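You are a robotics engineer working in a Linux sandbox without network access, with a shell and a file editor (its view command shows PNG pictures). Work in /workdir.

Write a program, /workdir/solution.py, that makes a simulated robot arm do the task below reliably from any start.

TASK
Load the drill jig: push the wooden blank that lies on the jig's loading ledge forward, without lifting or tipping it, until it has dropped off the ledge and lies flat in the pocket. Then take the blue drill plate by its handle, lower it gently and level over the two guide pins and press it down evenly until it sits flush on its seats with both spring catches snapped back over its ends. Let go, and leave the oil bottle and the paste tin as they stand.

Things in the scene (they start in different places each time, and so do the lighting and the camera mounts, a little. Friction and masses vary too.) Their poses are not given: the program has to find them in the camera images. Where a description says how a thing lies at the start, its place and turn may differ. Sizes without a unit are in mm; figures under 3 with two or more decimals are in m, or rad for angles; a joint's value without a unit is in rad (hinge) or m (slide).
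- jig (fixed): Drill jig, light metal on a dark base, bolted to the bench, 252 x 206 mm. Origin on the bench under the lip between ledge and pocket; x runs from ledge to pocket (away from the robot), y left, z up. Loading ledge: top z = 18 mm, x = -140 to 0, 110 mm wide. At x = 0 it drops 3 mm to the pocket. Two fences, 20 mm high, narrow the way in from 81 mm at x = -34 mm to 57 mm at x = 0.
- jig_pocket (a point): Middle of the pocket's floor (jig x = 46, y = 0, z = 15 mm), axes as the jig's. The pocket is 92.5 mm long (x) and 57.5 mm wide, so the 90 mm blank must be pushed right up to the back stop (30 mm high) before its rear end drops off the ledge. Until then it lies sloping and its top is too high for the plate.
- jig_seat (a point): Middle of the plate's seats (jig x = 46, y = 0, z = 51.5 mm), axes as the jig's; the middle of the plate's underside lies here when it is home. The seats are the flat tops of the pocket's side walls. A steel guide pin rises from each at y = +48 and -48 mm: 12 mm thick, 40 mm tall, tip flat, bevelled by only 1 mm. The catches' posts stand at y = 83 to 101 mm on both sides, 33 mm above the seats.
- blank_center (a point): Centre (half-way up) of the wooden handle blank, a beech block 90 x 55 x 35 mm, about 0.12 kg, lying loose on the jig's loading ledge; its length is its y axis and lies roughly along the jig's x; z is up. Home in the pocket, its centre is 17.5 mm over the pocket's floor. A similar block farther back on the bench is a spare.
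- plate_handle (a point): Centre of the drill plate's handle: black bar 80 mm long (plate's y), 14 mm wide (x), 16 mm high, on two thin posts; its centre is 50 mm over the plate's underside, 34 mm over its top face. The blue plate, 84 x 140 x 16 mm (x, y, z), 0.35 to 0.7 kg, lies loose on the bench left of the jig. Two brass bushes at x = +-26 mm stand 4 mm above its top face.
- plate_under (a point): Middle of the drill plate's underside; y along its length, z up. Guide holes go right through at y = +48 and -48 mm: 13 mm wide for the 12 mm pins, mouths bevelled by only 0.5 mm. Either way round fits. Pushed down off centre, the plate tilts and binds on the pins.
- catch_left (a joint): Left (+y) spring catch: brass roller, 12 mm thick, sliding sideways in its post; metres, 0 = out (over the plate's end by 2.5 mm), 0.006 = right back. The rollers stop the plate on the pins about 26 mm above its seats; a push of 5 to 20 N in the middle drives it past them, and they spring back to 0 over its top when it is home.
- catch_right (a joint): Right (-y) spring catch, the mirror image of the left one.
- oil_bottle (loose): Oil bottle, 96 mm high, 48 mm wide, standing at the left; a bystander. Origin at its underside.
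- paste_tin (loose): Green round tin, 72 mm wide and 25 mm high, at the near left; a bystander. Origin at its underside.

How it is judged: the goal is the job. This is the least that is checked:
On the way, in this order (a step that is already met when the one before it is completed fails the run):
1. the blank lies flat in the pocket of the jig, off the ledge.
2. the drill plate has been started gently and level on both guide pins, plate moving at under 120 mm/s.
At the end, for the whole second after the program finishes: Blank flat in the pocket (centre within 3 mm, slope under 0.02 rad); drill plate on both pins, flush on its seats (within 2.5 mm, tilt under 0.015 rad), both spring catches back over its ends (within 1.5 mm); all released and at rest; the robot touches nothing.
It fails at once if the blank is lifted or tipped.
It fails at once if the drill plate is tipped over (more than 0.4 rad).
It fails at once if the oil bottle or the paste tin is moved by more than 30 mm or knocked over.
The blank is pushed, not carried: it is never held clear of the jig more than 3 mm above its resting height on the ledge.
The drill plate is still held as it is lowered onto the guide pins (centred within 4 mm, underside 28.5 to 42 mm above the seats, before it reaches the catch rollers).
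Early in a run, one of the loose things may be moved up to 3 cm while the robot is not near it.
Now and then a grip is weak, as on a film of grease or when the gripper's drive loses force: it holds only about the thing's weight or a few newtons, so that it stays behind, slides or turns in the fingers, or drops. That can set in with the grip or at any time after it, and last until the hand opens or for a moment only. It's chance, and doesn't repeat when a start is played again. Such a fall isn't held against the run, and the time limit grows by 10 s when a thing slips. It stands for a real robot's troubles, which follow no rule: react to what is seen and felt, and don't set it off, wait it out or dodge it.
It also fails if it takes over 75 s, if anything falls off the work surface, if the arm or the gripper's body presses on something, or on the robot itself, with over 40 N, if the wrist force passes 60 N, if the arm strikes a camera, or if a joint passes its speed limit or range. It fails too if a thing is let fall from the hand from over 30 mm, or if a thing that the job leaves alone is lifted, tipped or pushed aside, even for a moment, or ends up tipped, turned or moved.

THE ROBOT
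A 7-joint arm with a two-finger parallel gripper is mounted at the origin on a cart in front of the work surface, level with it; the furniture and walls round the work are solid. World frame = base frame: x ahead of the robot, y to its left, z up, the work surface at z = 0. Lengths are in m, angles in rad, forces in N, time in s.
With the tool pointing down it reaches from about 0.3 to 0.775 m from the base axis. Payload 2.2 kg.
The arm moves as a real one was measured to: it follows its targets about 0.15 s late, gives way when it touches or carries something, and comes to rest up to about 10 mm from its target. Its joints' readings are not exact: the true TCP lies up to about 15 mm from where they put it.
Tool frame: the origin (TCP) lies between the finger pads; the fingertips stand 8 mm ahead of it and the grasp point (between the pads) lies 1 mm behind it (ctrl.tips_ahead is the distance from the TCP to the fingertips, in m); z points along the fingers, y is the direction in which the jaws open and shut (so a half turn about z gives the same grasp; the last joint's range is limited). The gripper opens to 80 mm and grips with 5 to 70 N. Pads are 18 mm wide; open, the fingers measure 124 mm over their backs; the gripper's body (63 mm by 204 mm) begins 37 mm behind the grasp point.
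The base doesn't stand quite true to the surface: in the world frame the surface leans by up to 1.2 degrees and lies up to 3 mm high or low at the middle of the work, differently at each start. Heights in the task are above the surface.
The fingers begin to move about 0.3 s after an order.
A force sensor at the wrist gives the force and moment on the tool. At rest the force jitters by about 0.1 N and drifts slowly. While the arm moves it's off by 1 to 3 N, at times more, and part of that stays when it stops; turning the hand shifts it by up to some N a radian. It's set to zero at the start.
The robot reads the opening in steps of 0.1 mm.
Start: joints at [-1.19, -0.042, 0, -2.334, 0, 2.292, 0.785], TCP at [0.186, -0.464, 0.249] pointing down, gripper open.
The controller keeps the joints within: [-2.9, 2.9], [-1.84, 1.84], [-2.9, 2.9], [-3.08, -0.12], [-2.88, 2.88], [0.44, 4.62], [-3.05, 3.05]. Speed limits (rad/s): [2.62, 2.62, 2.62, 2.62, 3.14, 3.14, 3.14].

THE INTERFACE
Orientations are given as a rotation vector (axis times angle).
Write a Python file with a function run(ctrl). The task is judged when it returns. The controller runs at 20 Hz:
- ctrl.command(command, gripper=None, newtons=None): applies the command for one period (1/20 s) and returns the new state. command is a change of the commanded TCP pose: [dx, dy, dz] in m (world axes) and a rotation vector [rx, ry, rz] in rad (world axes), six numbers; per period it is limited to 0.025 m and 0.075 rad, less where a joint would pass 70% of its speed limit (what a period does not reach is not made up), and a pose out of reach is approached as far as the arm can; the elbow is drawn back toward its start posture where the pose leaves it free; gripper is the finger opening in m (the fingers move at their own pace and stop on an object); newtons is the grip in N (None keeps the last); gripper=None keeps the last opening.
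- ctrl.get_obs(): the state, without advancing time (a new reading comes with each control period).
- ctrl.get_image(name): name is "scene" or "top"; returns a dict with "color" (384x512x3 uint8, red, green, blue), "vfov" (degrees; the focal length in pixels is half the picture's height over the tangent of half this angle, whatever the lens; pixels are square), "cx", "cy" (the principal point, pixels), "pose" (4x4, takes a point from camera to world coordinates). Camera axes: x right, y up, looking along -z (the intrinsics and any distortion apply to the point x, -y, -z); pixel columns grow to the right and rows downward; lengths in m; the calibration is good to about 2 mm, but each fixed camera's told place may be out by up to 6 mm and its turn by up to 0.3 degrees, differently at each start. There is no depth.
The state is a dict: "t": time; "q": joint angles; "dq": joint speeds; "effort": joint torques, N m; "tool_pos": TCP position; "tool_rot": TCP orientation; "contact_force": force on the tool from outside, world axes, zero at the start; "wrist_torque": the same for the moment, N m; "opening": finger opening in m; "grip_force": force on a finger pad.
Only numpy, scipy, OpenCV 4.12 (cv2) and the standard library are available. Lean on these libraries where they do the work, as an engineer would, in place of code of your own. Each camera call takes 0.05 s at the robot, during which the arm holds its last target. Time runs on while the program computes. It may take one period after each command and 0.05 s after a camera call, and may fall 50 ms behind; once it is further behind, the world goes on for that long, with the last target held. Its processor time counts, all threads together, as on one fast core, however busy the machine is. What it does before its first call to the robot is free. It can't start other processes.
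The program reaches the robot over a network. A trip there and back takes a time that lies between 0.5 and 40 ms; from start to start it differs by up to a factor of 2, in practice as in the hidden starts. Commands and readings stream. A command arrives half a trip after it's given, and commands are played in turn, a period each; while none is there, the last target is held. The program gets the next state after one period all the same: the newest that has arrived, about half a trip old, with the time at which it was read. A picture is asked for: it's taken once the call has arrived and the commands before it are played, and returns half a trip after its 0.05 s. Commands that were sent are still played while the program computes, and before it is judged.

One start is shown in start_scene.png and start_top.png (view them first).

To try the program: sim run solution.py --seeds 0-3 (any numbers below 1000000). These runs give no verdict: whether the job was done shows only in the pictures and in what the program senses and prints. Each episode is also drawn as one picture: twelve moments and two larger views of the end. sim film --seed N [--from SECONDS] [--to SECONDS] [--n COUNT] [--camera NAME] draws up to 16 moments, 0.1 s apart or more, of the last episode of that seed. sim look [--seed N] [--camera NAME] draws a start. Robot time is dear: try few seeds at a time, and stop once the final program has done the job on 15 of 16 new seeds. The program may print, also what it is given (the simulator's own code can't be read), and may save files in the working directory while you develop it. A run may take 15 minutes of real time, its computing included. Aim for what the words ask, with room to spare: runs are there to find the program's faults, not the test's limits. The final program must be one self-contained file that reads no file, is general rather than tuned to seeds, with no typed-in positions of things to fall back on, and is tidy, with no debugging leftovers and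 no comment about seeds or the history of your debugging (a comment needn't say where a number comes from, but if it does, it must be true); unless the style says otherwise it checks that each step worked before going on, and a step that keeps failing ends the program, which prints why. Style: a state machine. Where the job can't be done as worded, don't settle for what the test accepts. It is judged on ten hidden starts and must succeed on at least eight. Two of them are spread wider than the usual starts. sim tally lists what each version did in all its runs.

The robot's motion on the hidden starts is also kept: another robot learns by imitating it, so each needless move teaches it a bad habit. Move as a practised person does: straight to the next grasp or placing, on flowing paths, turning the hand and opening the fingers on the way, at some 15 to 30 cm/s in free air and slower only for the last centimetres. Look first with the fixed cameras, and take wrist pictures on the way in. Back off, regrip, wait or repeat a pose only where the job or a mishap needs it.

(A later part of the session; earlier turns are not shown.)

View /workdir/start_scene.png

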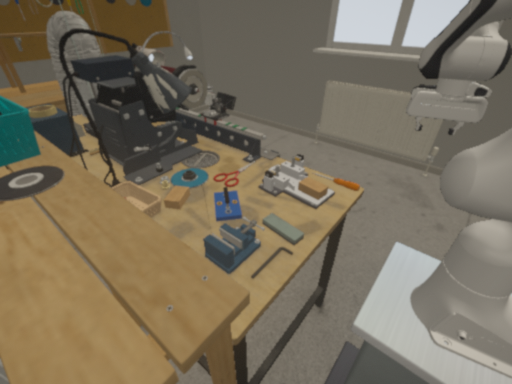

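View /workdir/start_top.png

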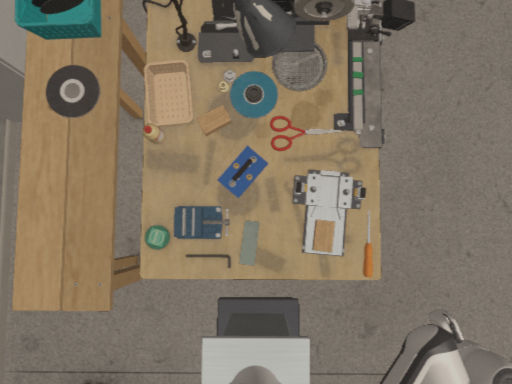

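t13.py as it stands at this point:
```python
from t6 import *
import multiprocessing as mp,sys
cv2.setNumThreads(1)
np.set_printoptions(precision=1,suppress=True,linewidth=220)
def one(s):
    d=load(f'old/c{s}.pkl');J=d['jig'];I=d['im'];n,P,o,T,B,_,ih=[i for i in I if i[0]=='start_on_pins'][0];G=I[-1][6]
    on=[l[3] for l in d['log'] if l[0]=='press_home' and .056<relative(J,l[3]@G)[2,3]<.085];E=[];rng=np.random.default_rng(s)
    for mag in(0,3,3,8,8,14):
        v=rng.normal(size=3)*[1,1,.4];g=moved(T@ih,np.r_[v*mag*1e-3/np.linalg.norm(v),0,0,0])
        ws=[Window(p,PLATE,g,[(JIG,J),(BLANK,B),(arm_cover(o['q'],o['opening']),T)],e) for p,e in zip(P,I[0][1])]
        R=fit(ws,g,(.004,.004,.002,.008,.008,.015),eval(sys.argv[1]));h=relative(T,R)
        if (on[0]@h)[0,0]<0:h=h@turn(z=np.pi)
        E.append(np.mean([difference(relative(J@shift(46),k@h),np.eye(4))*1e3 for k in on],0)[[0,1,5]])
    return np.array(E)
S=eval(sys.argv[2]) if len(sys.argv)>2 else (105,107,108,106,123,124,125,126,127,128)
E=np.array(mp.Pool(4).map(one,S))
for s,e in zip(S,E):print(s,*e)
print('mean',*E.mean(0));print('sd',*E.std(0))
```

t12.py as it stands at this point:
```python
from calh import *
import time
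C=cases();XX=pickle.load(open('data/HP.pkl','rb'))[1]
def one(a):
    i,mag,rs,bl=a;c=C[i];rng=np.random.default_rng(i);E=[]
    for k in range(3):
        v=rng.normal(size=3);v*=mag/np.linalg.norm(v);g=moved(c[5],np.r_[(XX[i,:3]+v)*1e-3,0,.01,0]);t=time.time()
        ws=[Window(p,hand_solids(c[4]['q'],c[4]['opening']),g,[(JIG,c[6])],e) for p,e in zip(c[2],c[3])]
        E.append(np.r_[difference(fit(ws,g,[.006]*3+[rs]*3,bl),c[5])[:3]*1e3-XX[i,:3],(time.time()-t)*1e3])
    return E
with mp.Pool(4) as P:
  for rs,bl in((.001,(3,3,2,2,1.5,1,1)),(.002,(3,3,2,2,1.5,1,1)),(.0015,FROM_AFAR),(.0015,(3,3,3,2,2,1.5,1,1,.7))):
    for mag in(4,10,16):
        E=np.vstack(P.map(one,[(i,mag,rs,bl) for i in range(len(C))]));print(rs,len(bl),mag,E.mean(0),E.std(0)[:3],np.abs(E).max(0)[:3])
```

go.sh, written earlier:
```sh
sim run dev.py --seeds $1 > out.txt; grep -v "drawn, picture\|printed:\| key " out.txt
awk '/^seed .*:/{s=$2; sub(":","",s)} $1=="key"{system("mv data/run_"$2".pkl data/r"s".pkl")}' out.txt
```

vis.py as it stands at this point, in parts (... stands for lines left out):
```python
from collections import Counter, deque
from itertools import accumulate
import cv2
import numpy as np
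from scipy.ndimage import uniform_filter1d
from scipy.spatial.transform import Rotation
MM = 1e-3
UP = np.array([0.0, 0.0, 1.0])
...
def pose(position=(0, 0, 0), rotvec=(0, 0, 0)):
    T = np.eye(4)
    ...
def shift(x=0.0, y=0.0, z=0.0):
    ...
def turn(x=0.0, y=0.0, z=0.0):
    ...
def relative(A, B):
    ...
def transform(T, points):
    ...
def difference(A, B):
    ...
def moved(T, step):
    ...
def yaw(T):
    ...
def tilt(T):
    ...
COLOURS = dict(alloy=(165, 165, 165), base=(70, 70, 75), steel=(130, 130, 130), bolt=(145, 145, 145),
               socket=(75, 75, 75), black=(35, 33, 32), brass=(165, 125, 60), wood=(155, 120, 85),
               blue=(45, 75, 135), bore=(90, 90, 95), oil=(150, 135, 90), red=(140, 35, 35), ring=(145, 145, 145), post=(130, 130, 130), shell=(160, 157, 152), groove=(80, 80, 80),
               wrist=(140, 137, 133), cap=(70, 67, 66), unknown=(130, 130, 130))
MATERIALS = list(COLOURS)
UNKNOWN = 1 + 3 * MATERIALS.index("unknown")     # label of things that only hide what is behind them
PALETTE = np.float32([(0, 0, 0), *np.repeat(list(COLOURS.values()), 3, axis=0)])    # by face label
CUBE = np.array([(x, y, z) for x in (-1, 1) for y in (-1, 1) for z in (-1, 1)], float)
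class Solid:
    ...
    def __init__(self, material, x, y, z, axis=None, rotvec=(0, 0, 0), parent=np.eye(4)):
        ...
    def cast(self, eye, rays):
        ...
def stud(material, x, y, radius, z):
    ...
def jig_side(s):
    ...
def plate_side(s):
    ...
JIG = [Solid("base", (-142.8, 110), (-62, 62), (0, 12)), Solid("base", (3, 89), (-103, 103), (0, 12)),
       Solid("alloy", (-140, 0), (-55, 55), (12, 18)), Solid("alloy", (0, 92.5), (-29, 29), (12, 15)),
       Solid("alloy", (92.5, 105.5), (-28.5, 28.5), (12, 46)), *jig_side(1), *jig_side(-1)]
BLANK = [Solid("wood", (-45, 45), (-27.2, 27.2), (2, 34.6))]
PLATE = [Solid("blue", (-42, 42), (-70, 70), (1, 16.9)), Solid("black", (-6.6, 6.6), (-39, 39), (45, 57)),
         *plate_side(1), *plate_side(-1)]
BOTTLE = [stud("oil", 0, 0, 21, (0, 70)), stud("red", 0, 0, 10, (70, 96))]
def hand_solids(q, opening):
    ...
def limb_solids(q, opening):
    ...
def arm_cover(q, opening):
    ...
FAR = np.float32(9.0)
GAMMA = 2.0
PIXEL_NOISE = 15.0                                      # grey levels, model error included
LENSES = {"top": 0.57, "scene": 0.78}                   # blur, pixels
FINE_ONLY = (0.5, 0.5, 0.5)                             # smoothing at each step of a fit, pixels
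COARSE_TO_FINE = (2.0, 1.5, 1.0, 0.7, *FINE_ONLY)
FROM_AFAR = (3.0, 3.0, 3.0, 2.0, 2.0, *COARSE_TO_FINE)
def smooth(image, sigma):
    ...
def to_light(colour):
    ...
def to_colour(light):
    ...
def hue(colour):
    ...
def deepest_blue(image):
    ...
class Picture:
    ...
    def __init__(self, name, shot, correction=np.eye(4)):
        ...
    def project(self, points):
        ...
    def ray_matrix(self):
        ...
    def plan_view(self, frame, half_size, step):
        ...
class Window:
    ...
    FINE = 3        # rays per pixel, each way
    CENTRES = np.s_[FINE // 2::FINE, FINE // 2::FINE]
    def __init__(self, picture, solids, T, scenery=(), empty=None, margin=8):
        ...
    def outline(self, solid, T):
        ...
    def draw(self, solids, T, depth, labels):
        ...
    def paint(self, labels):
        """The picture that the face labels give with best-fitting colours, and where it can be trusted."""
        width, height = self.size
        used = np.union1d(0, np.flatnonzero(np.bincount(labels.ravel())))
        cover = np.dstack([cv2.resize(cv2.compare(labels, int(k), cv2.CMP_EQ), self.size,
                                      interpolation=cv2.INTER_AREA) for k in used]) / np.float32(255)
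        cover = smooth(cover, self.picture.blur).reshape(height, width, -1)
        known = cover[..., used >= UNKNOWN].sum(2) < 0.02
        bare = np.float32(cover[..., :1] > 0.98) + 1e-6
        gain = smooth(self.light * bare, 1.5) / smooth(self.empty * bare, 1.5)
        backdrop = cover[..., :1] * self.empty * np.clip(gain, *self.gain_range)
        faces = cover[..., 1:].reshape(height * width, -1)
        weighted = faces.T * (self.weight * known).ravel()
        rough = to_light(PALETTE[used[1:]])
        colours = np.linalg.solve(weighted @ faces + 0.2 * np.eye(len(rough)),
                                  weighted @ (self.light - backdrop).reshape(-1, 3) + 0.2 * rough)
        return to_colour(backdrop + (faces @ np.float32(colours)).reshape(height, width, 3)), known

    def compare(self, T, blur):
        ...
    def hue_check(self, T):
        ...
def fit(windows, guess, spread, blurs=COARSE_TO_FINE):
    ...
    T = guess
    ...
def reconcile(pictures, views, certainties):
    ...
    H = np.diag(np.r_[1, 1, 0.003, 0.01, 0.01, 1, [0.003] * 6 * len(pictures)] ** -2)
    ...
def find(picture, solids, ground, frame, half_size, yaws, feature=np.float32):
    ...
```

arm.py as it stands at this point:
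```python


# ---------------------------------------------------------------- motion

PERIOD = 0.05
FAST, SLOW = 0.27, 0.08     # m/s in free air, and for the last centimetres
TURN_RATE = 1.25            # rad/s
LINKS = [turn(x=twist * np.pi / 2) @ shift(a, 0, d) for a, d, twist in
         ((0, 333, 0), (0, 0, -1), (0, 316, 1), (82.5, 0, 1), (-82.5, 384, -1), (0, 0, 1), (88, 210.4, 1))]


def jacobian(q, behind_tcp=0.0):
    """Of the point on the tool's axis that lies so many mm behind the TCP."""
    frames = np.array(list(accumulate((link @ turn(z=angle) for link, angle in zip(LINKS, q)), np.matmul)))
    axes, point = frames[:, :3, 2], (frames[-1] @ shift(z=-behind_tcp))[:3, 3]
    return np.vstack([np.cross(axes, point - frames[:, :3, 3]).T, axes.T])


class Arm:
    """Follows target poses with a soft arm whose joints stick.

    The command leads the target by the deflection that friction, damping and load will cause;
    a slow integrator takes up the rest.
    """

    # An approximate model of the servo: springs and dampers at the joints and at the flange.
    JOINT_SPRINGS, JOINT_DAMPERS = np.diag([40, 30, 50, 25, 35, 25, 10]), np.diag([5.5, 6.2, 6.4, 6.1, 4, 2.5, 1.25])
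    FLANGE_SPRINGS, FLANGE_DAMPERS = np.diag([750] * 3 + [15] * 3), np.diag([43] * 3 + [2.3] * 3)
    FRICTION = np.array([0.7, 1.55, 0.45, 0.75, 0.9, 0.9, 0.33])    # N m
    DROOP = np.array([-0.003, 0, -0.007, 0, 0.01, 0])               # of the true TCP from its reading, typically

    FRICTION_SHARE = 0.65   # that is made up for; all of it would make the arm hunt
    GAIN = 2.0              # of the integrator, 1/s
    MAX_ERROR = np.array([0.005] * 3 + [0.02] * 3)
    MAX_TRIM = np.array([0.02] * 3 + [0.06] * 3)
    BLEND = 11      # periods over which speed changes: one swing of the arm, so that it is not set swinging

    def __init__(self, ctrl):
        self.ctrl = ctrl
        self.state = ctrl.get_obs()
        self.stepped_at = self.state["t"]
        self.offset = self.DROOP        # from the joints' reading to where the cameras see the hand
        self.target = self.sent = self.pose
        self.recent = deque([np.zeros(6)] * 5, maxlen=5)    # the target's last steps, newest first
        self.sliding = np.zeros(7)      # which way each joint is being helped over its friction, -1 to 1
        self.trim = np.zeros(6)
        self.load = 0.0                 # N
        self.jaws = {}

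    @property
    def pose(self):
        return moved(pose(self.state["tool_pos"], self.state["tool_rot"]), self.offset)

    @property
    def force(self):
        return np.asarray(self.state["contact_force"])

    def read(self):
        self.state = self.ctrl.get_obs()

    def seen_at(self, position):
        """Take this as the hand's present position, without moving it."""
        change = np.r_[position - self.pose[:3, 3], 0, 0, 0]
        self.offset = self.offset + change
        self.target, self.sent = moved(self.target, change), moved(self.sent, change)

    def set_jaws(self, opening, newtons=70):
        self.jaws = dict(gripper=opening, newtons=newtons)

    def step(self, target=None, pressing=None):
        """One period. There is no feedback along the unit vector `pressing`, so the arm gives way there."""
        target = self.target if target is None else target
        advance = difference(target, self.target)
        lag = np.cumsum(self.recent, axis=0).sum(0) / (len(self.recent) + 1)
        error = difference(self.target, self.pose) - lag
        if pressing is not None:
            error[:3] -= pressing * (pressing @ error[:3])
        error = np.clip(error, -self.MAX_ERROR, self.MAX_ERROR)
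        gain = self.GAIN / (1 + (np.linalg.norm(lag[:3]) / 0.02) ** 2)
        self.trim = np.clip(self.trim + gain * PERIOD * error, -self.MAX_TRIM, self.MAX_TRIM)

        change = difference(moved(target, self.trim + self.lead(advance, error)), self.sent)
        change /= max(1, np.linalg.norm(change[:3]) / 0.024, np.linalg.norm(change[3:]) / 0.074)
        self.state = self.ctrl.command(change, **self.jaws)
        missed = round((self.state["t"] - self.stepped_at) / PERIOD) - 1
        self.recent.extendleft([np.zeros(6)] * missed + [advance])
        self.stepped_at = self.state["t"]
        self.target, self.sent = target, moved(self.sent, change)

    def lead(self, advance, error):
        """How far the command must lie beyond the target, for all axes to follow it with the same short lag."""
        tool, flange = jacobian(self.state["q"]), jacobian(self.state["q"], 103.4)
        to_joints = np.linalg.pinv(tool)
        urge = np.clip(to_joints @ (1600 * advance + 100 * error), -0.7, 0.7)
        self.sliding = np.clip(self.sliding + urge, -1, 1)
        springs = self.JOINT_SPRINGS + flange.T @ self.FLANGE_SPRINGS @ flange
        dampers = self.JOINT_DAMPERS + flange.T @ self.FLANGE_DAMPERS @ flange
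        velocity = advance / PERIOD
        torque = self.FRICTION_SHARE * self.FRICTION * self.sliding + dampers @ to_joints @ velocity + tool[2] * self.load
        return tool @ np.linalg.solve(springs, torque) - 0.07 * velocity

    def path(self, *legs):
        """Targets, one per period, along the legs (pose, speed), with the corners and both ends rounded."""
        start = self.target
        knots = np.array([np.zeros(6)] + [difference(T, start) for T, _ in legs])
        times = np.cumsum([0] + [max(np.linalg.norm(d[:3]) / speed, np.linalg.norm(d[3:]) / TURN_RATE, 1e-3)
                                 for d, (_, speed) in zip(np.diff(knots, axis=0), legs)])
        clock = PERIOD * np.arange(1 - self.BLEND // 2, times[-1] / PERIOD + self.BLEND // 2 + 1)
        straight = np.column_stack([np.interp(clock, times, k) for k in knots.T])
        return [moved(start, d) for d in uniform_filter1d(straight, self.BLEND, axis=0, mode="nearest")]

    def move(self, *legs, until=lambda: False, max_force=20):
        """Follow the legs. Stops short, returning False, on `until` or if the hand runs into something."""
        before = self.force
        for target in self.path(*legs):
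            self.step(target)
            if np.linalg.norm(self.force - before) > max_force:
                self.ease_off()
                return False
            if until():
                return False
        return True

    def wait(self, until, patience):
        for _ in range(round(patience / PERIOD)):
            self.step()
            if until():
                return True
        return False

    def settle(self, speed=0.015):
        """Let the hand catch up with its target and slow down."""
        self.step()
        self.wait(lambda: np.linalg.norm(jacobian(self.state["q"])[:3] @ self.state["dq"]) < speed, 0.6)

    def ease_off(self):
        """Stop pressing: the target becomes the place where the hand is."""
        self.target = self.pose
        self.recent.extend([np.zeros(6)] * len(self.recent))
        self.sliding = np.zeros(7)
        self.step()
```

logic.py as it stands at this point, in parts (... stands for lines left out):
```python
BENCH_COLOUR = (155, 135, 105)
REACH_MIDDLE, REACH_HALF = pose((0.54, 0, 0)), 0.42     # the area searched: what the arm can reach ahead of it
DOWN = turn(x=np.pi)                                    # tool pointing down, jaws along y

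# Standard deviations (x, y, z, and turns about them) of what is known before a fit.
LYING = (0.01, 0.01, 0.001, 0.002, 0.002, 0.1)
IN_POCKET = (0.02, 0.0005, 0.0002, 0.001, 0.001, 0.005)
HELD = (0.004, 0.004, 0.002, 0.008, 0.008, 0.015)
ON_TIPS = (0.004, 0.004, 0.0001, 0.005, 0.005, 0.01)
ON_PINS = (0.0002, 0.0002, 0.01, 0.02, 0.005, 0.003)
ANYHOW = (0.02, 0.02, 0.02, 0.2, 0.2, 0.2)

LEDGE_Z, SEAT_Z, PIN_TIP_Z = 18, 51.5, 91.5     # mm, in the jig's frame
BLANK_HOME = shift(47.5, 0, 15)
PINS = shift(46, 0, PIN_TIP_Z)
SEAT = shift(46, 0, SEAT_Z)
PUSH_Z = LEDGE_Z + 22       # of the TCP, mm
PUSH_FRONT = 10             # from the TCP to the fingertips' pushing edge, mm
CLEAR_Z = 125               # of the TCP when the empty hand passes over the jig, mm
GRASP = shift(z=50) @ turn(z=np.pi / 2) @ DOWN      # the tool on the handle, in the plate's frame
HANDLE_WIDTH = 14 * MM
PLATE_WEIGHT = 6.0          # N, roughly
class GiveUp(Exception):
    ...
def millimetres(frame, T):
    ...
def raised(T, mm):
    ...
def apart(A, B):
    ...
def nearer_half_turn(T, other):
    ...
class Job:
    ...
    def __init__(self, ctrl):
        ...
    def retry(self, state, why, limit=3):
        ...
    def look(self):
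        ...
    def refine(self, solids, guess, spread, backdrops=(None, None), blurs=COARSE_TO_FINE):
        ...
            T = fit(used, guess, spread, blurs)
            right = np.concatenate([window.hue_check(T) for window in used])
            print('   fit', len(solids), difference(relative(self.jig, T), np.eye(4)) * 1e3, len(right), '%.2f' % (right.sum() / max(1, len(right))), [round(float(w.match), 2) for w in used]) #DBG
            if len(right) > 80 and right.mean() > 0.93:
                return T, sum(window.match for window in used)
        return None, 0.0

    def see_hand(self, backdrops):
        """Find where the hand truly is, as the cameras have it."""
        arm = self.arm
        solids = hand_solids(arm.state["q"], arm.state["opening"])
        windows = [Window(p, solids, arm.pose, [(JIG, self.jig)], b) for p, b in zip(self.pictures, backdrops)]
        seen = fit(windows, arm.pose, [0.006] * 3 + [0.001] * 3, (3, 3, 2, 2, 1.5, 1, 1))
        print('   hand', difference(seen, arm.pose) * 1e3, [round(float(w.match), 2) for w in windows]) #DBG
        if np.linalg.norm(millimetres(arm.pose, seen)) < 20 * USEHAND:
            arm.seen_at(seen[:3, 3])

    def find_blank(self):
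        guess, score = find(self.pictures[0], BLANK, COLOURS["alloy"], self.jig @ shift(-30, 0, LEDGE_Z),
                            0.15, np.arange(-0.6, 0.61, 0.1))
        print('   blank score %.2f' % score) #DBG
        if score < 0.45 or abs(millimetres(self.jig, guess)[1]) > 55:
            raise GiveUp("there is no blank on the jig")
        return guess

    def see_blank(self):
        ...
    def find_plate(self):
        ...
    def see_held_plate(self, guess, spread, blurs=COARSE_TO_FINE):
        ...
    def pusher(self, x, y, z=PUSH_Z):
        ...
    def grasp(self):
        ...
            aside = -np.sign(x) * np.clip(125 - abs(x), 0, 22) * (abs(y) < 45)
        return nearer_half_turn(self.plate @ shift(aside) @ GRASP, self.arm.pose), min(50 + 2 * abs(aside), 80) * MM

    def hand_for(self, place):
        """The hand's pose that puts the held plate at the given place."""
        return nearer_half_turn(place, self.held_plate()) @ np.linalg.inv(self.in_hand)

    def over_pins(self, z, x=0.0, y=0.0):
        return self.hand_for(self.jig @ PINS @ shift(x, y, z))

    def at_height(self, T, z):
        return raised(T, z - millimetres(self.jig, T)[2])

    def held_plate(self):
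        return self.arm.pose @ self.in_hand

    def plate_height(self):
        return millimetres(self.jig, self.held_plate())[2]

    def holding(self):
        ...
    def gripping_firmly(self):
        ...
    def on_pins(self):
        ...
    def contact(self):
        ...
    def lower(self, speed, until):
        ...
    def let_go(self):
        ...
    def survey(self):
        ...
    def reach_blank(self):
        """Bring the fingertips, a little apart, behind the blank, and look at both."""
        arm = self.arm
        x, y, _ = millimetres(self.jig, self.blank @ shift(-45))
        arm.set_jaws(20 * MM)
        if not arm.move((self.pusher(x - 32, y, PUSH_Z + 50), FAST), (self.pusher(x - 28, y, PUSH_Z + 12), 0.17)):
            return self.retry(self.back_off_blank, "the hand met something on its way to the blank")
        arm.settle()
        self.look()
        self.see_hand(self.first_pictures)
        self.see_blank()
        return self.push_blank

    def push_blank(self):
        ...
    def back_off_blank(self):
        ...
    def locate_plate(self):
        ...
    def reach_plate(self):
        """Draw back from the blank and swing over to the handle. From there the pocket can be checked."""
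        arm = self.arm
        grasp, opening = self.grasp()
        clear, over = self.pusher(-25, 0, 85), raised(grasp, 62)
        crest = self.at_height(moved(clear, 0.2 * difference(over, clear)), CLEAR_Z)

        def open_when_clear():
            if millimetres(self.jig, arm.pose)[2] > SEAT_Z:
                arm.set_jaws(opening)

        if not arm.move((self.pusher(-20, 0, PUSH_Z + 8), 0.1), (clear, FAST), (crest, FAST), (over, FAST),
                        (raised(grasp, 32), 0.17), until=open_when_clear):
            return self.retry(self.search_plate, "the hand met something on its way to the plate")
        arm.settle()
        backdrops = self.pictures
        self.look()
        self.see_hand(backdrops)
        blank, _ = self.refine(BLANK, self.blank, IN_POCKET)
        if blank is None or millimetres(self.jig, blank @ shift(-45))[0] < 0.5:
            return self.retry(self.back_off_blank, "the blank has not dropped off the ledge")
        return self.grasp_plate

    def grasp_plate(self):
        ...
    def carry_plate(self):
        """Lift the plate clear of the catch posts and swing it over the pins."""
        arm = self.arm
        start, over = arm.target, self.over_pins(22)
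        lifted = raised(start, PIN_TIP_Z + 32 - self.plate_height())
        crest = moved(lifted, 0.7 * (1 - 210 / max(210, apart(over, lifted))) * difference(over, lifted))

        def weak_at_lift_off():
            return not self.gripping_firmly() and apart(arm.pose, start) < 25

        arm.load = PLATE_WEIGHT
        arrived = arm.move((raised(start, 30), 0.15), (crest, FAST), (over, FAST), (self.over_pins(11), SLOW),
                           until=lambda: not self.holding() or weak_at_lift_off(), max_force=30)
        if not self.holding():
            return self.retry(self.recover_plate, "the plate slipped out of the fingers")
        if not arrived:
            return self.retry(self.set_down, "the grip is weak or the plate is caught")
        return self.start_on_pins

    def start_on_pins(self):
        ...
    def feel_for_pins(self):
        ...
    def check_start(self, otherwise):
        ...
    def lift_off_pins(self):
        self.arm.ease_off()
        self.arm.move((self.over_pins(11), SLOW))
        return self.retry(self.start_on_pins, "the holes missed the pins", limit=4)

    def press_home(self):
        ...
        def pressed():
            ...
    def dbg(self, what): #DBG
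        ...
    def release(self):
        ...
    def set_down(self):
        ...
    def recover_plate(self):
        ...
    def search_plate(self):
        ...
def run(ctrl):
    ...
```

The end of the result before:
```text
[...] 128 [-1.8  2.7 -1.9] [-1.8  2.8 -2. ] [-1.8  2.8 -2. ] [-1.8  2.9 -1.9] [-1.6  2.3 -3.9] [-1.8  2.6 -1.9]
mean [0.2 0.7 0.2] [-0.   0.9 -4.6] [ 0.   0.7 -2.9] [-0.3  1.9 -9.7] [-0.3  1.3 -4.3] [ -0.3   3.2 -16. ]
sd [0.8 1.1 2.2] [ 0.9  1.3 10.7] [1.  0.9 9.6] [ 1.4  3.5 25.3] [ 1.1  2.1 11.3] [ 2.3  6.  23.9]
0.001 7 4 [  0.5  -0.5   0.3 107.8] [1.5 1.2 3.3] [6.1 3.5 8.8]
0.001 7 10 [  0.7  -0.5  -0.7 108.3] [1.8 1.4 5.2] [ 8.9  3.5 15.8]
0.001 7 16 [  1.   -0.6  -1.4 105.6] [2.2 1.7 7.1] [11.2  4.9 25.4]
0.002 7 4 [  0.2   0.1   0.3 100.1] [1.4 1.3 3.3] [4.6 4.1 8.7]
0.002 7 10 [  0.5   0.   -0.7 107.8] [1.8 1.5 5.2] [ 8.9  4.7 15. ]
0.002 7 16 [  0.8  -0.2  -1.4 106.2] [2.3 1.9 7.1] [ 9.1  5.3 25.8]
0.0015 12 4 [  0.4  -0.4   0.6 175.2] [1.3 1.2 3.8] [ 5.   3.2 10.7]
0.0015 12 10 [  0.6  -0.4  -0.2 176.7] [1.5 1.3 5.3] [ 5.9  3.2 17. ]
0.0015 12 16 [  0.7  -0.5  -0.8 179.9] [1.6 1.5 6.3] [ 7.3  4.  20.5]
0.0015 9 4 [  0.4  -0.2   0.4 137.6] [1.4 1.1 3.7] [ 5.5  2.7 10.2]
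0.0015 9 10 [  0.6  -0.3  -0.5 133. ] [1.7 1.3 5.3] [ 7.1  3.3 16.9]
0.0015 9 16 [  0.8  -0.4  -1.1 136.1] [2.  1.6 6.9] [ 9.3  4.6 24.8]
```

```bash
cd /workdir; export OMP_NUM_THREADS=1 OPENBLAS_NUM_THREADS=1; python3 - <<'E'
s=open('vis.py').read()
s=s.replace('''        return to_colour(backdrop + (faces''','''        shaded = rough * np.clip((colours * rough).sum(1) / (rough ** 2).sum(1), 0.15, 3)[:, None]
        colours = np.clip(colours, 0.75 * shaded - 0.02, 1.25 * shaded + 0.02)
        return to_colour(backdrop + (faces''')
open('vis.py','w').write(s)
E
python3 t13.py COARSE_TO_FINE; sed -i 's/^  for rs,bl in(.*/  for rs,bl in((.002,(3,3,2,2,1.5,1,1)),):/' t12.py; echo "for i,c in enumerate(C):print(c[:2],*np.array(one((i,10,.002,(3,3,2,2,1.5,1,1))))[:,:3])" >> t12.py; python3 t12.py
```

```text
105 [0.1 0.3 1.1] [-0.   0.4  1.1] [0.  0.4 1. ] [0.2 0.2 0.3] [0.3 0.1 1.1] [ 0.2 -0.1  2.4]
107 [-0.4 -1.8  2.1] [-0.2 -2.1  2. ] [-0.6 -1.2  2.2] [-1.  -0.4  2.1] [-0.1 -2.6  2.4] [ 0.3 -2.8  2.1]
108 [ 0.3 -0.2 -0.5] [-0.4  1.   0.2] [-0.2  0.5  0.4] [ 1.1 -1.2  0.3] [-2.1  3.5  2.8] [ 3.2 -4.6 -0.5]
106 [0.9 0.6 3.2] [0.9 0.6 3.5] [1.  0.5 3.7] [1.  0.3 3.7] [1.  0.5 3. ] [-0.6  3.4  7. ]
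123 [ 1.   0.6 -2.3] [ 0.9  0.8 -2.3] [ 1.   0.6 -2.9] [ 1.   0.8 -5.7] [ 1.1  0.6 -0.6] [ 0.8  1.3 -6.8]
124 [-0.   1.3  6.6] [-0.1  1.5  6.2] [-0.1  1.5  6.5] [0.2 0.8 7.6] [-0.1  1.3  5.4] [0.  0.6 4.9]
125 [0.6 0.5 2.6] [0.7 0.3 1.5] [0.7 0.3 1.7] [ 1.2 -0.5  0.2] [0.5 0.6 1. ] [ 1.9 -1.4  0.6]
126 [0.6 0.4 3.6] [0.6 0.3 4.2] [0.6 0.3 4.2] [0.7 0.1 4. ] [0.8 0.  5.1] [0.5 0.5 2.9]
127 [0.7 0.6 2. ] [0.9 0.1 1.4] [0.9 0.1 1.8] [0.5 1.1 2. ] [-0.1  2.5  2.8] [ 1.6 -1.8 -1.5]
128 [-1.8  2.7 -1.8] [-1.8  2.7 -1.7] [-1.8  2.7 -2.3] [-1.9  2.9 -2.5] [-1.6  2.2 -1.6] [-1.7  2.1  0.1]
mean [0.2 0.5 1.7] [0.1 0.6 1.6] [0.2 0.6 1.6] [0.3 0.4 1.2] [-0.   0.9  2.2] [ 0.6 -0.3  1.1]
sd [0.8 1.1 2.5] [0.8 1.1 2.4] [0.8 1.  2.7] [0.9 1.1 3.5] [1.  1.6 2.1] [1.3 2.3 3.6]
0.002 7 4 [ -0.2   0.3   1.4 112.7] [1.3 1.1 3.1] [3.2 3.5 8.1]
0.002 7 10 [  0.    0.2   0.4 109.4] [1.5 1.4 5. ] [ 4.9  3.5 15. ]
0.002 7 16 [  0.4   0.   -0.2 111.4] [2.  1.7 7. ] [ 8.9  4.7 25.3]
(0, 1) [-0.6  2.5  6.4] [-0.6  2.4  6.3] [ -1.2  -1.7 -12.1]
(0, 3) [-0.2  1.1  2. ] [-0.8  0.6  2.1] [-0.7  0.7  2.1]
(1, 1) [-0.1  0.6 -0.1] [-0.5  0.7  0.1] [-0.4  0.5 -0.9]
(1, 3) [-1.4  0.8  3.7] [-1.1  0.5  2.1] [  1.4  -0.5 -10.9]
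(2, 1) [-0.3  0.6  2.1] [0.3 0.1 0.5] [-0.3  0.5 -1.4]
(2, 3) [ 3.1 -1.3 -1.1] [ 4.9 -0.9 -2. ] [1.6 0.3 0.3]
(3, 1) [ 0.9 -1.4 -7.4] [1.2 0.6 3. ] [ 1.2 -0.1 -0.8]
(3, 3) [ 2.1 -0.4 -6.5] [ 2.  -0.8 -6.3] [ 1.9 -0.2 -5.5]
(105, 1) [-1.7 -1.2 -9.6] [-0.9  0.8  2.3] [-1.4  0.  -1.9]
(105, 3) [-1.5 -0.1  4.6] [-1.6  0.2  4.9] [-1.5  0.1  4.6]
(106, 1) [-1.   0.3  3.1] [-0.3  1.   8.1] [-0.4  0.7  7.2]
(106, 3) [3.3 3.5 0. ] [2.6 3.4 0.1] [3.3 3.5 0. ]
(107, 1) [-0.4  0.6  0.7] [-0.2  0.3 -0.9] [-0.4  0.6  0.6]
(107, 3) [-0.5  1.3  2.4] [0.  2.3 2. ] [0.1 2.1 2.1]
(108, 1) [-0.2  0.8  0.5] [-0.8  0.6 -0.6] [-0.3  1.3  3.1]
(108, 3) [-2.6 -2.5  1.5] [-2.3 -1.9  1.8] [-2.  -2.8  0.3]
(123, 1) [ 0.7 -0.9  0.7] [ 0.7 -0.9  0.5] [ 0.6 -1.   0.4]
(123, 3) [ 3.3 -1.1  0.6] [ 2.7 -1.1  0.6] [ 2.7 -1.1  0.2]
(124, 1) [-0.6 -0.2  1.8] [-1.  -1.2 -4.3] [-0.6 -0.2  1.6]
(124, 3) [-0.4  1.1  7.6] [-0.3  1.   6.3] [-0.5  0.7  7.9]
(125, 1) [0.4 0.2 5.4] [ -2.1  -2.9 -15. ] [ -1.8  -2.5 -12.2]
(125, 3) [ 1.1  0.8 -7.8] [-2.1 -0.8  4.8] [-2.2 -1.4  4.8]
(126, 1) [-1.  -1.7 -7.8] [ -1.2  -2.3 -10.9] [-0.9 -1.2 -5.3]
(126, 3) [0.2 0.1 0.4] [-0.6  0.6 -0. ] [-0.2  0.2  1.2]
(127, 1) [-0.5  0.1  1.3] [-0.5  0.2  1.9] [-0.1  1.8  9.1]
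(127, 3) [1.  1.9 2. ] [0.5 1.  2.1] [0.9 1.6 2.1]
(128, 1) [-0.   0.8  3.9] [-0.2 -0.2 -2.4] [ 0.5  2.8 13.1]
(128, 3) [2.5 0.9 4. ] [-0.1  1.   2.6] [0.3 1.1 1.8]
```

```bash
cd /workdir; python3 - <<'E'
s=open('arm.py').read()
a=s.index("    DROOP =");b=s.index("\n",a);s=s[:a]+s[b+1:]
s=s.replace('''        self.offset = self.DROOP        # from the joints' reading to where the cameras see the hand
        self.target = self.sent = self.pose
''','''        self.correction = np.zeros(3)   # of the hand's position, by sight
        self.target = self.pose
        self.sent = self.reading
''')
s=s.replace('''    @property
    def pose(self):
        return moved(pose(self.state["tool_pos"], self.state["tool_rot"]), self.offset)
''','''    @property
    def reading(self):
        return pose(self.state["tool_pos"], self.state["tool_rot"])

    @property
    def offset(self):
        """From the reading to the hand's true pose. The arm droops, and more so at a longer reach."""
        reach = np.linalg.norm(self.state["tool_pos"][:2])
        return np.r_[self.correction + (-0.003, 0, -0.019 * (reach - 0.17)), 0, 0.01, 0]

    @property
    def pose(self):
        return moved(self.reading, self.offset)
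''')
s=s.replace('''        change = np.r_[position - self.pose[:3, 3], 0, 0, 0]
        self.offset = self.offset + change
        self.target, self.sent = moved(self.target, change), moved(self.sent, change)
''','''        change = position - self.pose[:3, 3]
        self.correction += change
        self.target = pose(change) @ self.target
''').replace("self.trim + self.lead(advance, error))","self.trim + self.lead(advance, error) - self.offset)")
open('arm.py','w').write(s)
s=open('logic.py').read()
a=s.index("    def see_hand");b=s.index("    def find_blank")
s=s[:a]+'''    def see_hand(self, backdrop):
        """Correct the hand's horizontal position from the top picture."""
        arm = self.arm
        window = Window(self.pictures[0], hand_solids(arm.state["q"], arm.state["opening"]), arm.pose, empty=backdrop)
        seen = fit([window], arm.pose, HAND, FROM_AFAR)
        print('   hand', difference(seen, arm.pose) * 1e3, '%.2f' % window.match) #DBG
        if apart(arm.pose, seen) < 22:
            arm.seen_at(seen[:3, 3])

'''+s[b:]
s=s.replace("see_hand(self.first_pictures)","see_hand(self.first_pictures[0])").replace("backdrops = self.pictures\n","backdrop = self.pictures[0]\n").replace("see_hand(backdrops)","see_hand(backdrop)")
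s=s.replace("LYING = ","HAND = (0.008, 0.008, 0.00001, 0.002, 0.002, 0.002)\nLYING = ").replace("HELD = (0.004, 0.004, 0.002,","HELD = (0.003, 0.003, 0.0012,").replace("> 0.93","> 0.88").replace("[0] < 0.5:","[0] < 0:")
s=s.replace('''    def over_pins(self, z, x=0.0, y=0.0):
        return self.hand_for(self.jig @ PINS @ shift(x, y, z))
''','''    def over_pins(self, z, x=0.0, y=0.0):
        return self.hand_for(self.jig @ PINS @ shift(x, y, z))

    def viewing_pose(self, z):
        """Over the pins, with the plate's edges a little askew to the top camera's pixels, to place them finely."""
        askew = (yaw(self.jig) - yaw(self.pictures[0].pose) + np.pi / 4) % (np.pi / 2) - np.pi / 4
        return self.hand_for(self.jig @ PINS @ shift(z=z) @ turn(z=np.copysign(max(0, 0.08 - abs(askew)), askew)))
''').replace("self.over_pins(22)","self.viewing_pose(22)").replace("self.over_pins(11)","self.viewing_pose(11)")
open('logic.py','w').write(s)
E
cat vis.py arm.py logic.py logwrap.py > dev.py; bash go.sh 152; grep -q Traceback out.txt || for s in 102 128 154-158; do bash go.sh $s | grep -v "jig 0\|blank score\| fit 1 "; done; ls -t pics | grep _152
```

```text
seed 152: ran (44.73 s, 1.77 s of it while the program computed)
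  peaks (forces smoothed over 0.04 s; joint_speed as a share of its limit): {'wrist_N': 12.17, 'joint_speed': 0.3}
       blank score 0.81
       jig 0.66 0.86
       jig 0.66 0.87
       hand [ 3.1  0.8  0.   3.  -3.4 -3.9] 0.63
       blank score 0.62
       fit 1 [-86.2   3.7  17.8   0.2   0.2 -29.4] 608 1.00 [0.86, 0.93]
    push end [-5.6 -1.  40. ] [-10.   -0.8   3.4]
       fit 14 [110.2 434.7   0.7   3.3   1.8 800.5] 1214 0.74 [0.89, 0.44]
       fit 14 [110.1 434.5   0.8  -0.1  -1.2 800.1] 661 1.00 [0.9]
       bottle 0.77 [132.  -9.  -0.]
       hand [-1.4 -1.4 -0.   1.7 -0.1 -0.9] 0.71
       fit 1 [47.6 -0.5 14.9  0.2 -0.2 -6.8] 589 1.00 [0.88, 0.93]
    grasp [ 0.1  1.1 49.1] [-1.2 -0.5  0.5]
       fit 14 [ 49.4   7.8 103.   13.1  -1.  -65.8] 265 0.83 [0.89, 0.93]
       fit 14 [ 48.2   0.6 101.9   6.3  -0.9 -74.2] 25 1.00 [0.83]
       fit 14 [ 49.3   8.2 103.1  15.5  -1.6 -63.7] 265 0.83 [0.86, 0.93]
       fit 14 [ 47.8  -4.7 104.5   9.7 -16.9 -71.4] 25 1.00 [0.82]
    13.7 s: the plate has shifted in the fingers; next: set_down
       fit 14 [111.4 427.4  22.5   4.8   2.2 815.3] 495 0.36 [0.39, 0.25]
       fit 14 [110.5 436.3   0.8  -0.1  -1.2 788.6] 84 1.00 [0.94]
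    grasp [-0.2  0.5 50. ] [-0.  -1.   0.9]
       fit 14 [ 49.2   7.9 103.5  16.9  -2.3 -62.8] 262 0.83 [0.87, 0.92]
       fit 14 [ 48.    0.4 102.2   5.6  -0.  -71.6] 22 1.00 [0.83]
       fit 14 [ 49.1   8.5 103.8  19.7  -6.6 -59.1] 262 0.83 [0.84, 0.92]
       fit 14 [ 48.8  -2.1 103.7   2.4  -1.3 -48.8] 23 1.00 [0.82]
    23.5 s: the plate has shifted in the fingers; next: set_down
       fit 14 [111.8 427.5  22.4   4.8   2.2 811.3] 499 0.36 [0.39, 0.24]
       fit 14 [110.7 436.3   0.8  -0.   -1.2 787.4] 83 1.00 [0.94]
    grasp [ 0.2  0.2 50.2] [ 0.2 -0.8  0.6]
       fit 14 [ 49.1   7.4 102.5  14.3   0.5 -64.6] 270 0.83 [0.88, 0.92]
       fit 14 [ 48.1   1.3 101.5   6.   -0.6 -72.9] 24 1.00 [0.84]
       fit 14 [ 49.    7.9 102.7  17.7   0.7 -62.6] 269 0.83 [0.86, 0.92]
       fit 14 [ 48.2   0.6 103.6  -1.5 -12.6 -67.7] 24 1.00 [0.84]
    33.4 s: the plate has shifted in the fingers; next: set_down
       fit 14 [111.6 427.5  22.7   4.9   2.3 809.5] 497 0.36 [0.44, 0.24]
       fit 14 [111.  435.3   0.7  -0.1  -1.1 796.1] 97 1.00 [0.91]
    grasp [ 0.5  0.4 50.3] [-0.5 -0.7  1.2]
       fit 14 [ 49.2   7.9 102.4  11.2   2.1 -67.6] 270 0.84 [0.85, 0.93]
       fit 14 [ 48.3   0.9 101.4   5.8  -0.5 -73.4] 25 1.00 [0.81]
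       fit 14 [ 49.1   8.3 102.6  13.2   2.5 -66.8] 267 0.84 [0.84, 0.93]
       fit 14 [ 47.8  -1.3 103.9   3.5 -13.9 -74.3] 25 1.00 [0.81]
    Stopped in start_on_pins: the plate has shifted in the fingers.
1 run
seed 102: ran (19.06 s, 0.57 s of it while the program computed)
  peaks (forces smoothed over 0.04 s; joint_speed as a share of its limit): {'wrist_N': 23.0, 'joint_speed': 0.45}
       hand [ 3.4 -0.6  0.   8.4 -3.4 -0.4] 0.68
    push end [-5.9 -1.2 39.4] [-11.1  -0.1   2.7]
       fit 14 [ 70.1 375.6  -2.3  -1.2   0.8 187.1] 1097 1.00 [0.87, 0.82]
       bottle 0.32 [66. 54. -0.]
       hand [-2.5  0.7 -0.   6.4  1.8  4.7] 0.61
    grasp [ 0.2  0.8 48.8] [-1.2 -0.1 -0.5]
       fit 14 [ 50.2   5.6 102.8  12.2  -1.8 -39.6] 232 1.00 [0.89, 0.89]
    14.7 touch [ 0.1  0.4 -5.2  2.6 -0.7  1.3] [-0.6 -0.2  0.3]
    14.7 lower [ 0.1  0.4 -5.2  2.6 -0.7  1.3] [-0.6 -0.2  0.3]
    15.0 on pins [  0.    0.7 -12.8   1.8  -1.2   3.6] [ 0.6 -0.1  0.4]
    16.2 press [  1.4   0.7 -41.    0.6  -5.8   0.6] [-5.8  0.9 25.9]
       fit 14 [46.4  0.2 52.  -5.8  5.1 -2.3] 165 1.00 [0.63, 0.84]
    The jig is loaded.
1 run
seed 128: ran (18.58 s, 0.66 s of it while the program computed)
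  peaks (forces smoothed over 0.04 s; joint_speed as a share of its limit): {'wrist_N': 24.78, 'joint_speed': 0.45}
       hand [ 1.2  0.5 -0.   2.6 -1.2 -3.6] 0.62
    push end [-5.9 -1.2 39.6] [-10.2  -0.1   3. ]
       fit 14 [ 91.6 251.2  -0.2   0.3  -0.6 543.8] 1004 1.00 [0.89, 0.9]
       bottle 0.36 [-105.  147.    0.]
       hand [-3.9 -1.5  0.  -1.   8.2  1.2] 0.70
    grasp [-0.5  0.5 48.7] [-1.2 -0.3 -0.1]
       fit 14 [ 51.1   6.8 103.9   8.    8.4 -87.6] 310 1.00 [0.94, 0.88]
    14.3 touch [-0.5  0.4 -5.3 -0.6  1.8  5. ] [-0.8  0.2 -0.3]
    14.3 lower [-0.5  0.4 -5.3 -0.6  1.8  5. ] [-0.8  0.2 -0.3]
    14.6 on pins [ -0.4   0.7 -12.6   2.4  -1.2   4.4] [-0.2  0.   1.2]
    15.7 press [  0.9   1.4 -40.2   2.6  -6.5  -1. ] [-6.1  1.7 27.2]
       fit 14 [46.3  0.2 52.1 -4.   5.1 -1.6] 230 1.00 [0.82, 0.82]
    The jig is loaded.
1 run
seed 154: ran (20.17 s, 0.64 s of it while the program computed)
  peaks (forces smoothed over 0.04 s; joint_speed as a share of its limit): {'wrist_N': 22.65, 'joint_speed': 0.39}
       hand [-4.  -0.6  0.   4.3 -2.5 -4.9] 0.67
    push end [-5.4 -1.3 39.7] [-10.4   0.4   3. ]
       fit 14 [ 68.8 377.5  -1.   -0.2  -0.  451.4] 1052 0.99 [0.9, 0.93]
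       bottle 0.83 [147. 150.  -0.]
       hand [-0.5 -0.5  0.   1.9 -0.7  1. ] 0.73
    grasp [-0.3  0.8 49. ] [ 0.3  0.1 -1.7]
       fit 14 [ 48.9   3.7 102.3   6.6   0.1  -3.1] 209 0.91 [0.89, 0.91]
    14.5 touch [-0.3 -0.5 -1.5 -3.1  3.6 -0.3] [-0.3 -0.7  1.9]
    14.9 lower [ 1.4  0.  -1.8  5.6 -5.5 -3.2] [-1.2 -0.4  7.2]
       fit 14 [ 46.2   2.   91.4   1.6 -10.4   2.6] 200 0.92 [0.78, 0.89]
    15.7 felt 13 [-1.7  0.1 -1.2 -5.3 -1.4  1.6] [-0.2 -0.6 -0.1]
    17.3 press [ -0.5   0.  -41.    1.3  -0.7   3.5] [-5.5  1.7 26.1]
       fit 14 [45.9 -0.1 50.8  5.6 -2.6 -0.6] 155 0.94 [0.0, 0.88]
    The jig is loaded.
seed 155: ran (19.79 s, 0.7 s of it while the program computed)
  peaks (forces smoothed over 0.04 s; joint_speed as a share of its limit): {'wrist_N': 23.71, 'joint_speed': 0.27}
       hand [  1.   -1.9   0.  -11.    1.9  -4. ] 0.61
    push end [-6.8 -1.1 39.6] [-10.   -0.6   3.3]
       fit 14 [ 104.7  210.8   -0.2   -0.5    0.2 1365. ] 1059 1.00 [0.88, 0.87]
       bottle 0.35 [-150. -150.    0.]
       hand [ 2.2  0.4 -0.  -0.6 -7.2 -6.6] 0.64
    grasp [-1.   0.1 49.8] [-0.8 -0.9  0.3]
       fit 14 [ 45.2   4.8 103.8   9.5  -1.   67. ] 319 1.00 [0.82, 0.89]
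    14.0 touch [-0.2 -0.2  0.6  0.4 -0.2  0.6] [-0.5  0.3  2.7]
    14.3 lower [ 0.4 -0.3  0.2  0.5 -2.5  2. ] [-1.   0.1  7.2]
       fit 14 [46.2 -1.3 91.5  0.3 -0.1 -6.5] 337 1.00 [0.92, 0.91]
    15.3 felt 17 [-0.2  0.9 -1.3 -2.2  2.3  0.7] [ 0.  -0.2 -0.3]
    16.9 press [  1.2   0.8 -40.4   1.2  -4.8   2.4] [-2.5  0.5 24.6]
       fit 14 [46.3  0.3 52.1 -3.6  1.5 -2. ] 261 1.00 [0.89, 0.83]
    The jig is loaded.
seed 156: ran (18.97 s, 0.72 s of it while the program computed)
  peaks (forces smoothed over 0.04 s; joint_speed as a share of its limit): {'wrist_N': 39.46, 'joint_speed': 0.55}
       hand [ 2.6 -1.9 -0.  10.5  5.5 -1.3] 0.56
    push end [-6.1 -0.3 39.8] [-11.1   0.7   4.7]
       fit 14 [ 151.2  264.7   -1.1    1.3   -0.1 1707.2] 1051 1.00 [0.86, 0.83]
       bottle 0.38 [114. -54.  -0.]
       hand [  2.7   0.4  -0.   15.9 -10.6  -6.8] 0.60
    grasp [-0.5 -0.3 49.7] [-0.3  0.4 -0.1]
       fit 14 [  43.7    7.8  104.4   -0.3  -32.5 3137.1] 423 1.00 [0.93, 0.9]
    14.7 touch [ 0.3 -0.1 -5.4 -0.3 -0.   4.5] [-0.3  0.1  0. ]
    14.7 lower [ 0.3 -0.1 -5.4 -0.3 -0.   4.5] [-0.3  0.1  0. ]
    16.1 press [  1.5  -0.2 -33.6  -3.7  -4.3   3. ] [-9.5  3.9 37.8]
       fit 14 [46.6  0.3 51.4  3.   7.5 -3. ] 339 1.00 [0.9, 0.86]
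    The jig is loaded.
seed 157: ran (19.19 s, 0.7 s of it while the program computed)
  peaks (forces smoothed over 0.04 s; joint_speed as a share of its limit): {'wrist_N': 23.68, 'joint_speed': 0.24}
       hand [-1.7 -0.9 -0.   6.   1.7 -5.4] 0.66
    push end [-5.2 -0.9 40. ] [-11.5   0.6   4. ]
       fit 14 [  52.8  345.9   -1.     0.4   -0.3 2852.5] 1218 0.93 [0.87, 0.77]
       bottle 0.51 [ -54. -150.    0.]
       hand [ 0.   0.7 -0.   9.2  2.4  4.9] 0.67
    grasp [ 0.1 -0.1 48.6] [0.  0.2 0.8]
       fit 14 [  45.9    2.9  102.6   -3.7  -20.3 3139.6] 355 1.00 [0.95, 0.91]
    14.9 touch [ 0.3  0.  -5.4  1.5  0.2  2.5] [-0.  -0.   0.1]
    14.9 lower [ 0.3  0.  -5.4  1.5  0.2  2.5] [-0.  -0.   0.1]
    16.3 press [  1.4  -0.  -41.   -1.1  -3.4  -0.4] [-7.7  2.3 25.3]
       fit 14 [46.3  0.2 51.8 -5.   0.2 -2.9] 249 1.00 [0.82, 0.89]
    The jig is loaded.
seed 158: ran (19.56 s, 0.7 s of it while the program computed)
  peaks (forces smoothed over 0.04 s; joint_speed as a share of its limit): {'wrist_N': 30.13, 'joint_speed': 0.4}
       hand [-3.  -1.3 -0.  -4.2 -1.2  0.6] 0.67
    push end [-5.5 -0.4 39.9] [-10.6  -0.2   5. ]
       fit 14 [ 189.5  364.2   -0.7    0.2    1.8 2101.4] 1192 0.84 [0.89, 0.54]
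       fit 14 [ 188.8  363.8   -1.    -1.3    2.2 2106.9] 666 1.00 [0.92]
       bottle 0.80 [  36. -126.    0.]
       hand [-0.9  1.2 -0.   6.7  0.8 -4.1] 0.77
    grasp [-0.2 -0.1 49.1] [ 0.2 -0.1  0.6]
       fit 14 [   47.2     6.4   102.4     1.1    34.4 -3069. ] 386 1.00 [0.89, 0.89]
    15.2 touch [ 0.3 -0.  -5.5  0.1 -0.9  0.1] [ 0.4 -0.2 -0.4]
    15.2 lower [ 0.3 -0.  -5.5  0.1 -0.9  0.1] [ 0.4 -0.2 -0.4]
    15.5 on pins [  0.4  -0.  -13.   -0.3  -1.6   0.1] [1.2 0.4 0.5]
    16.7 press [  1.7   0.1 -41.6  -3.3  -4.2   3.6] [-19.5   4.   69. ]
       fit 14 [46.3 -0.  51.6  1.8  3.9 -2.2] 320 1.00 [0.9, 0.82]
    The jig is loaded.
5 run
film_34_152.png
```

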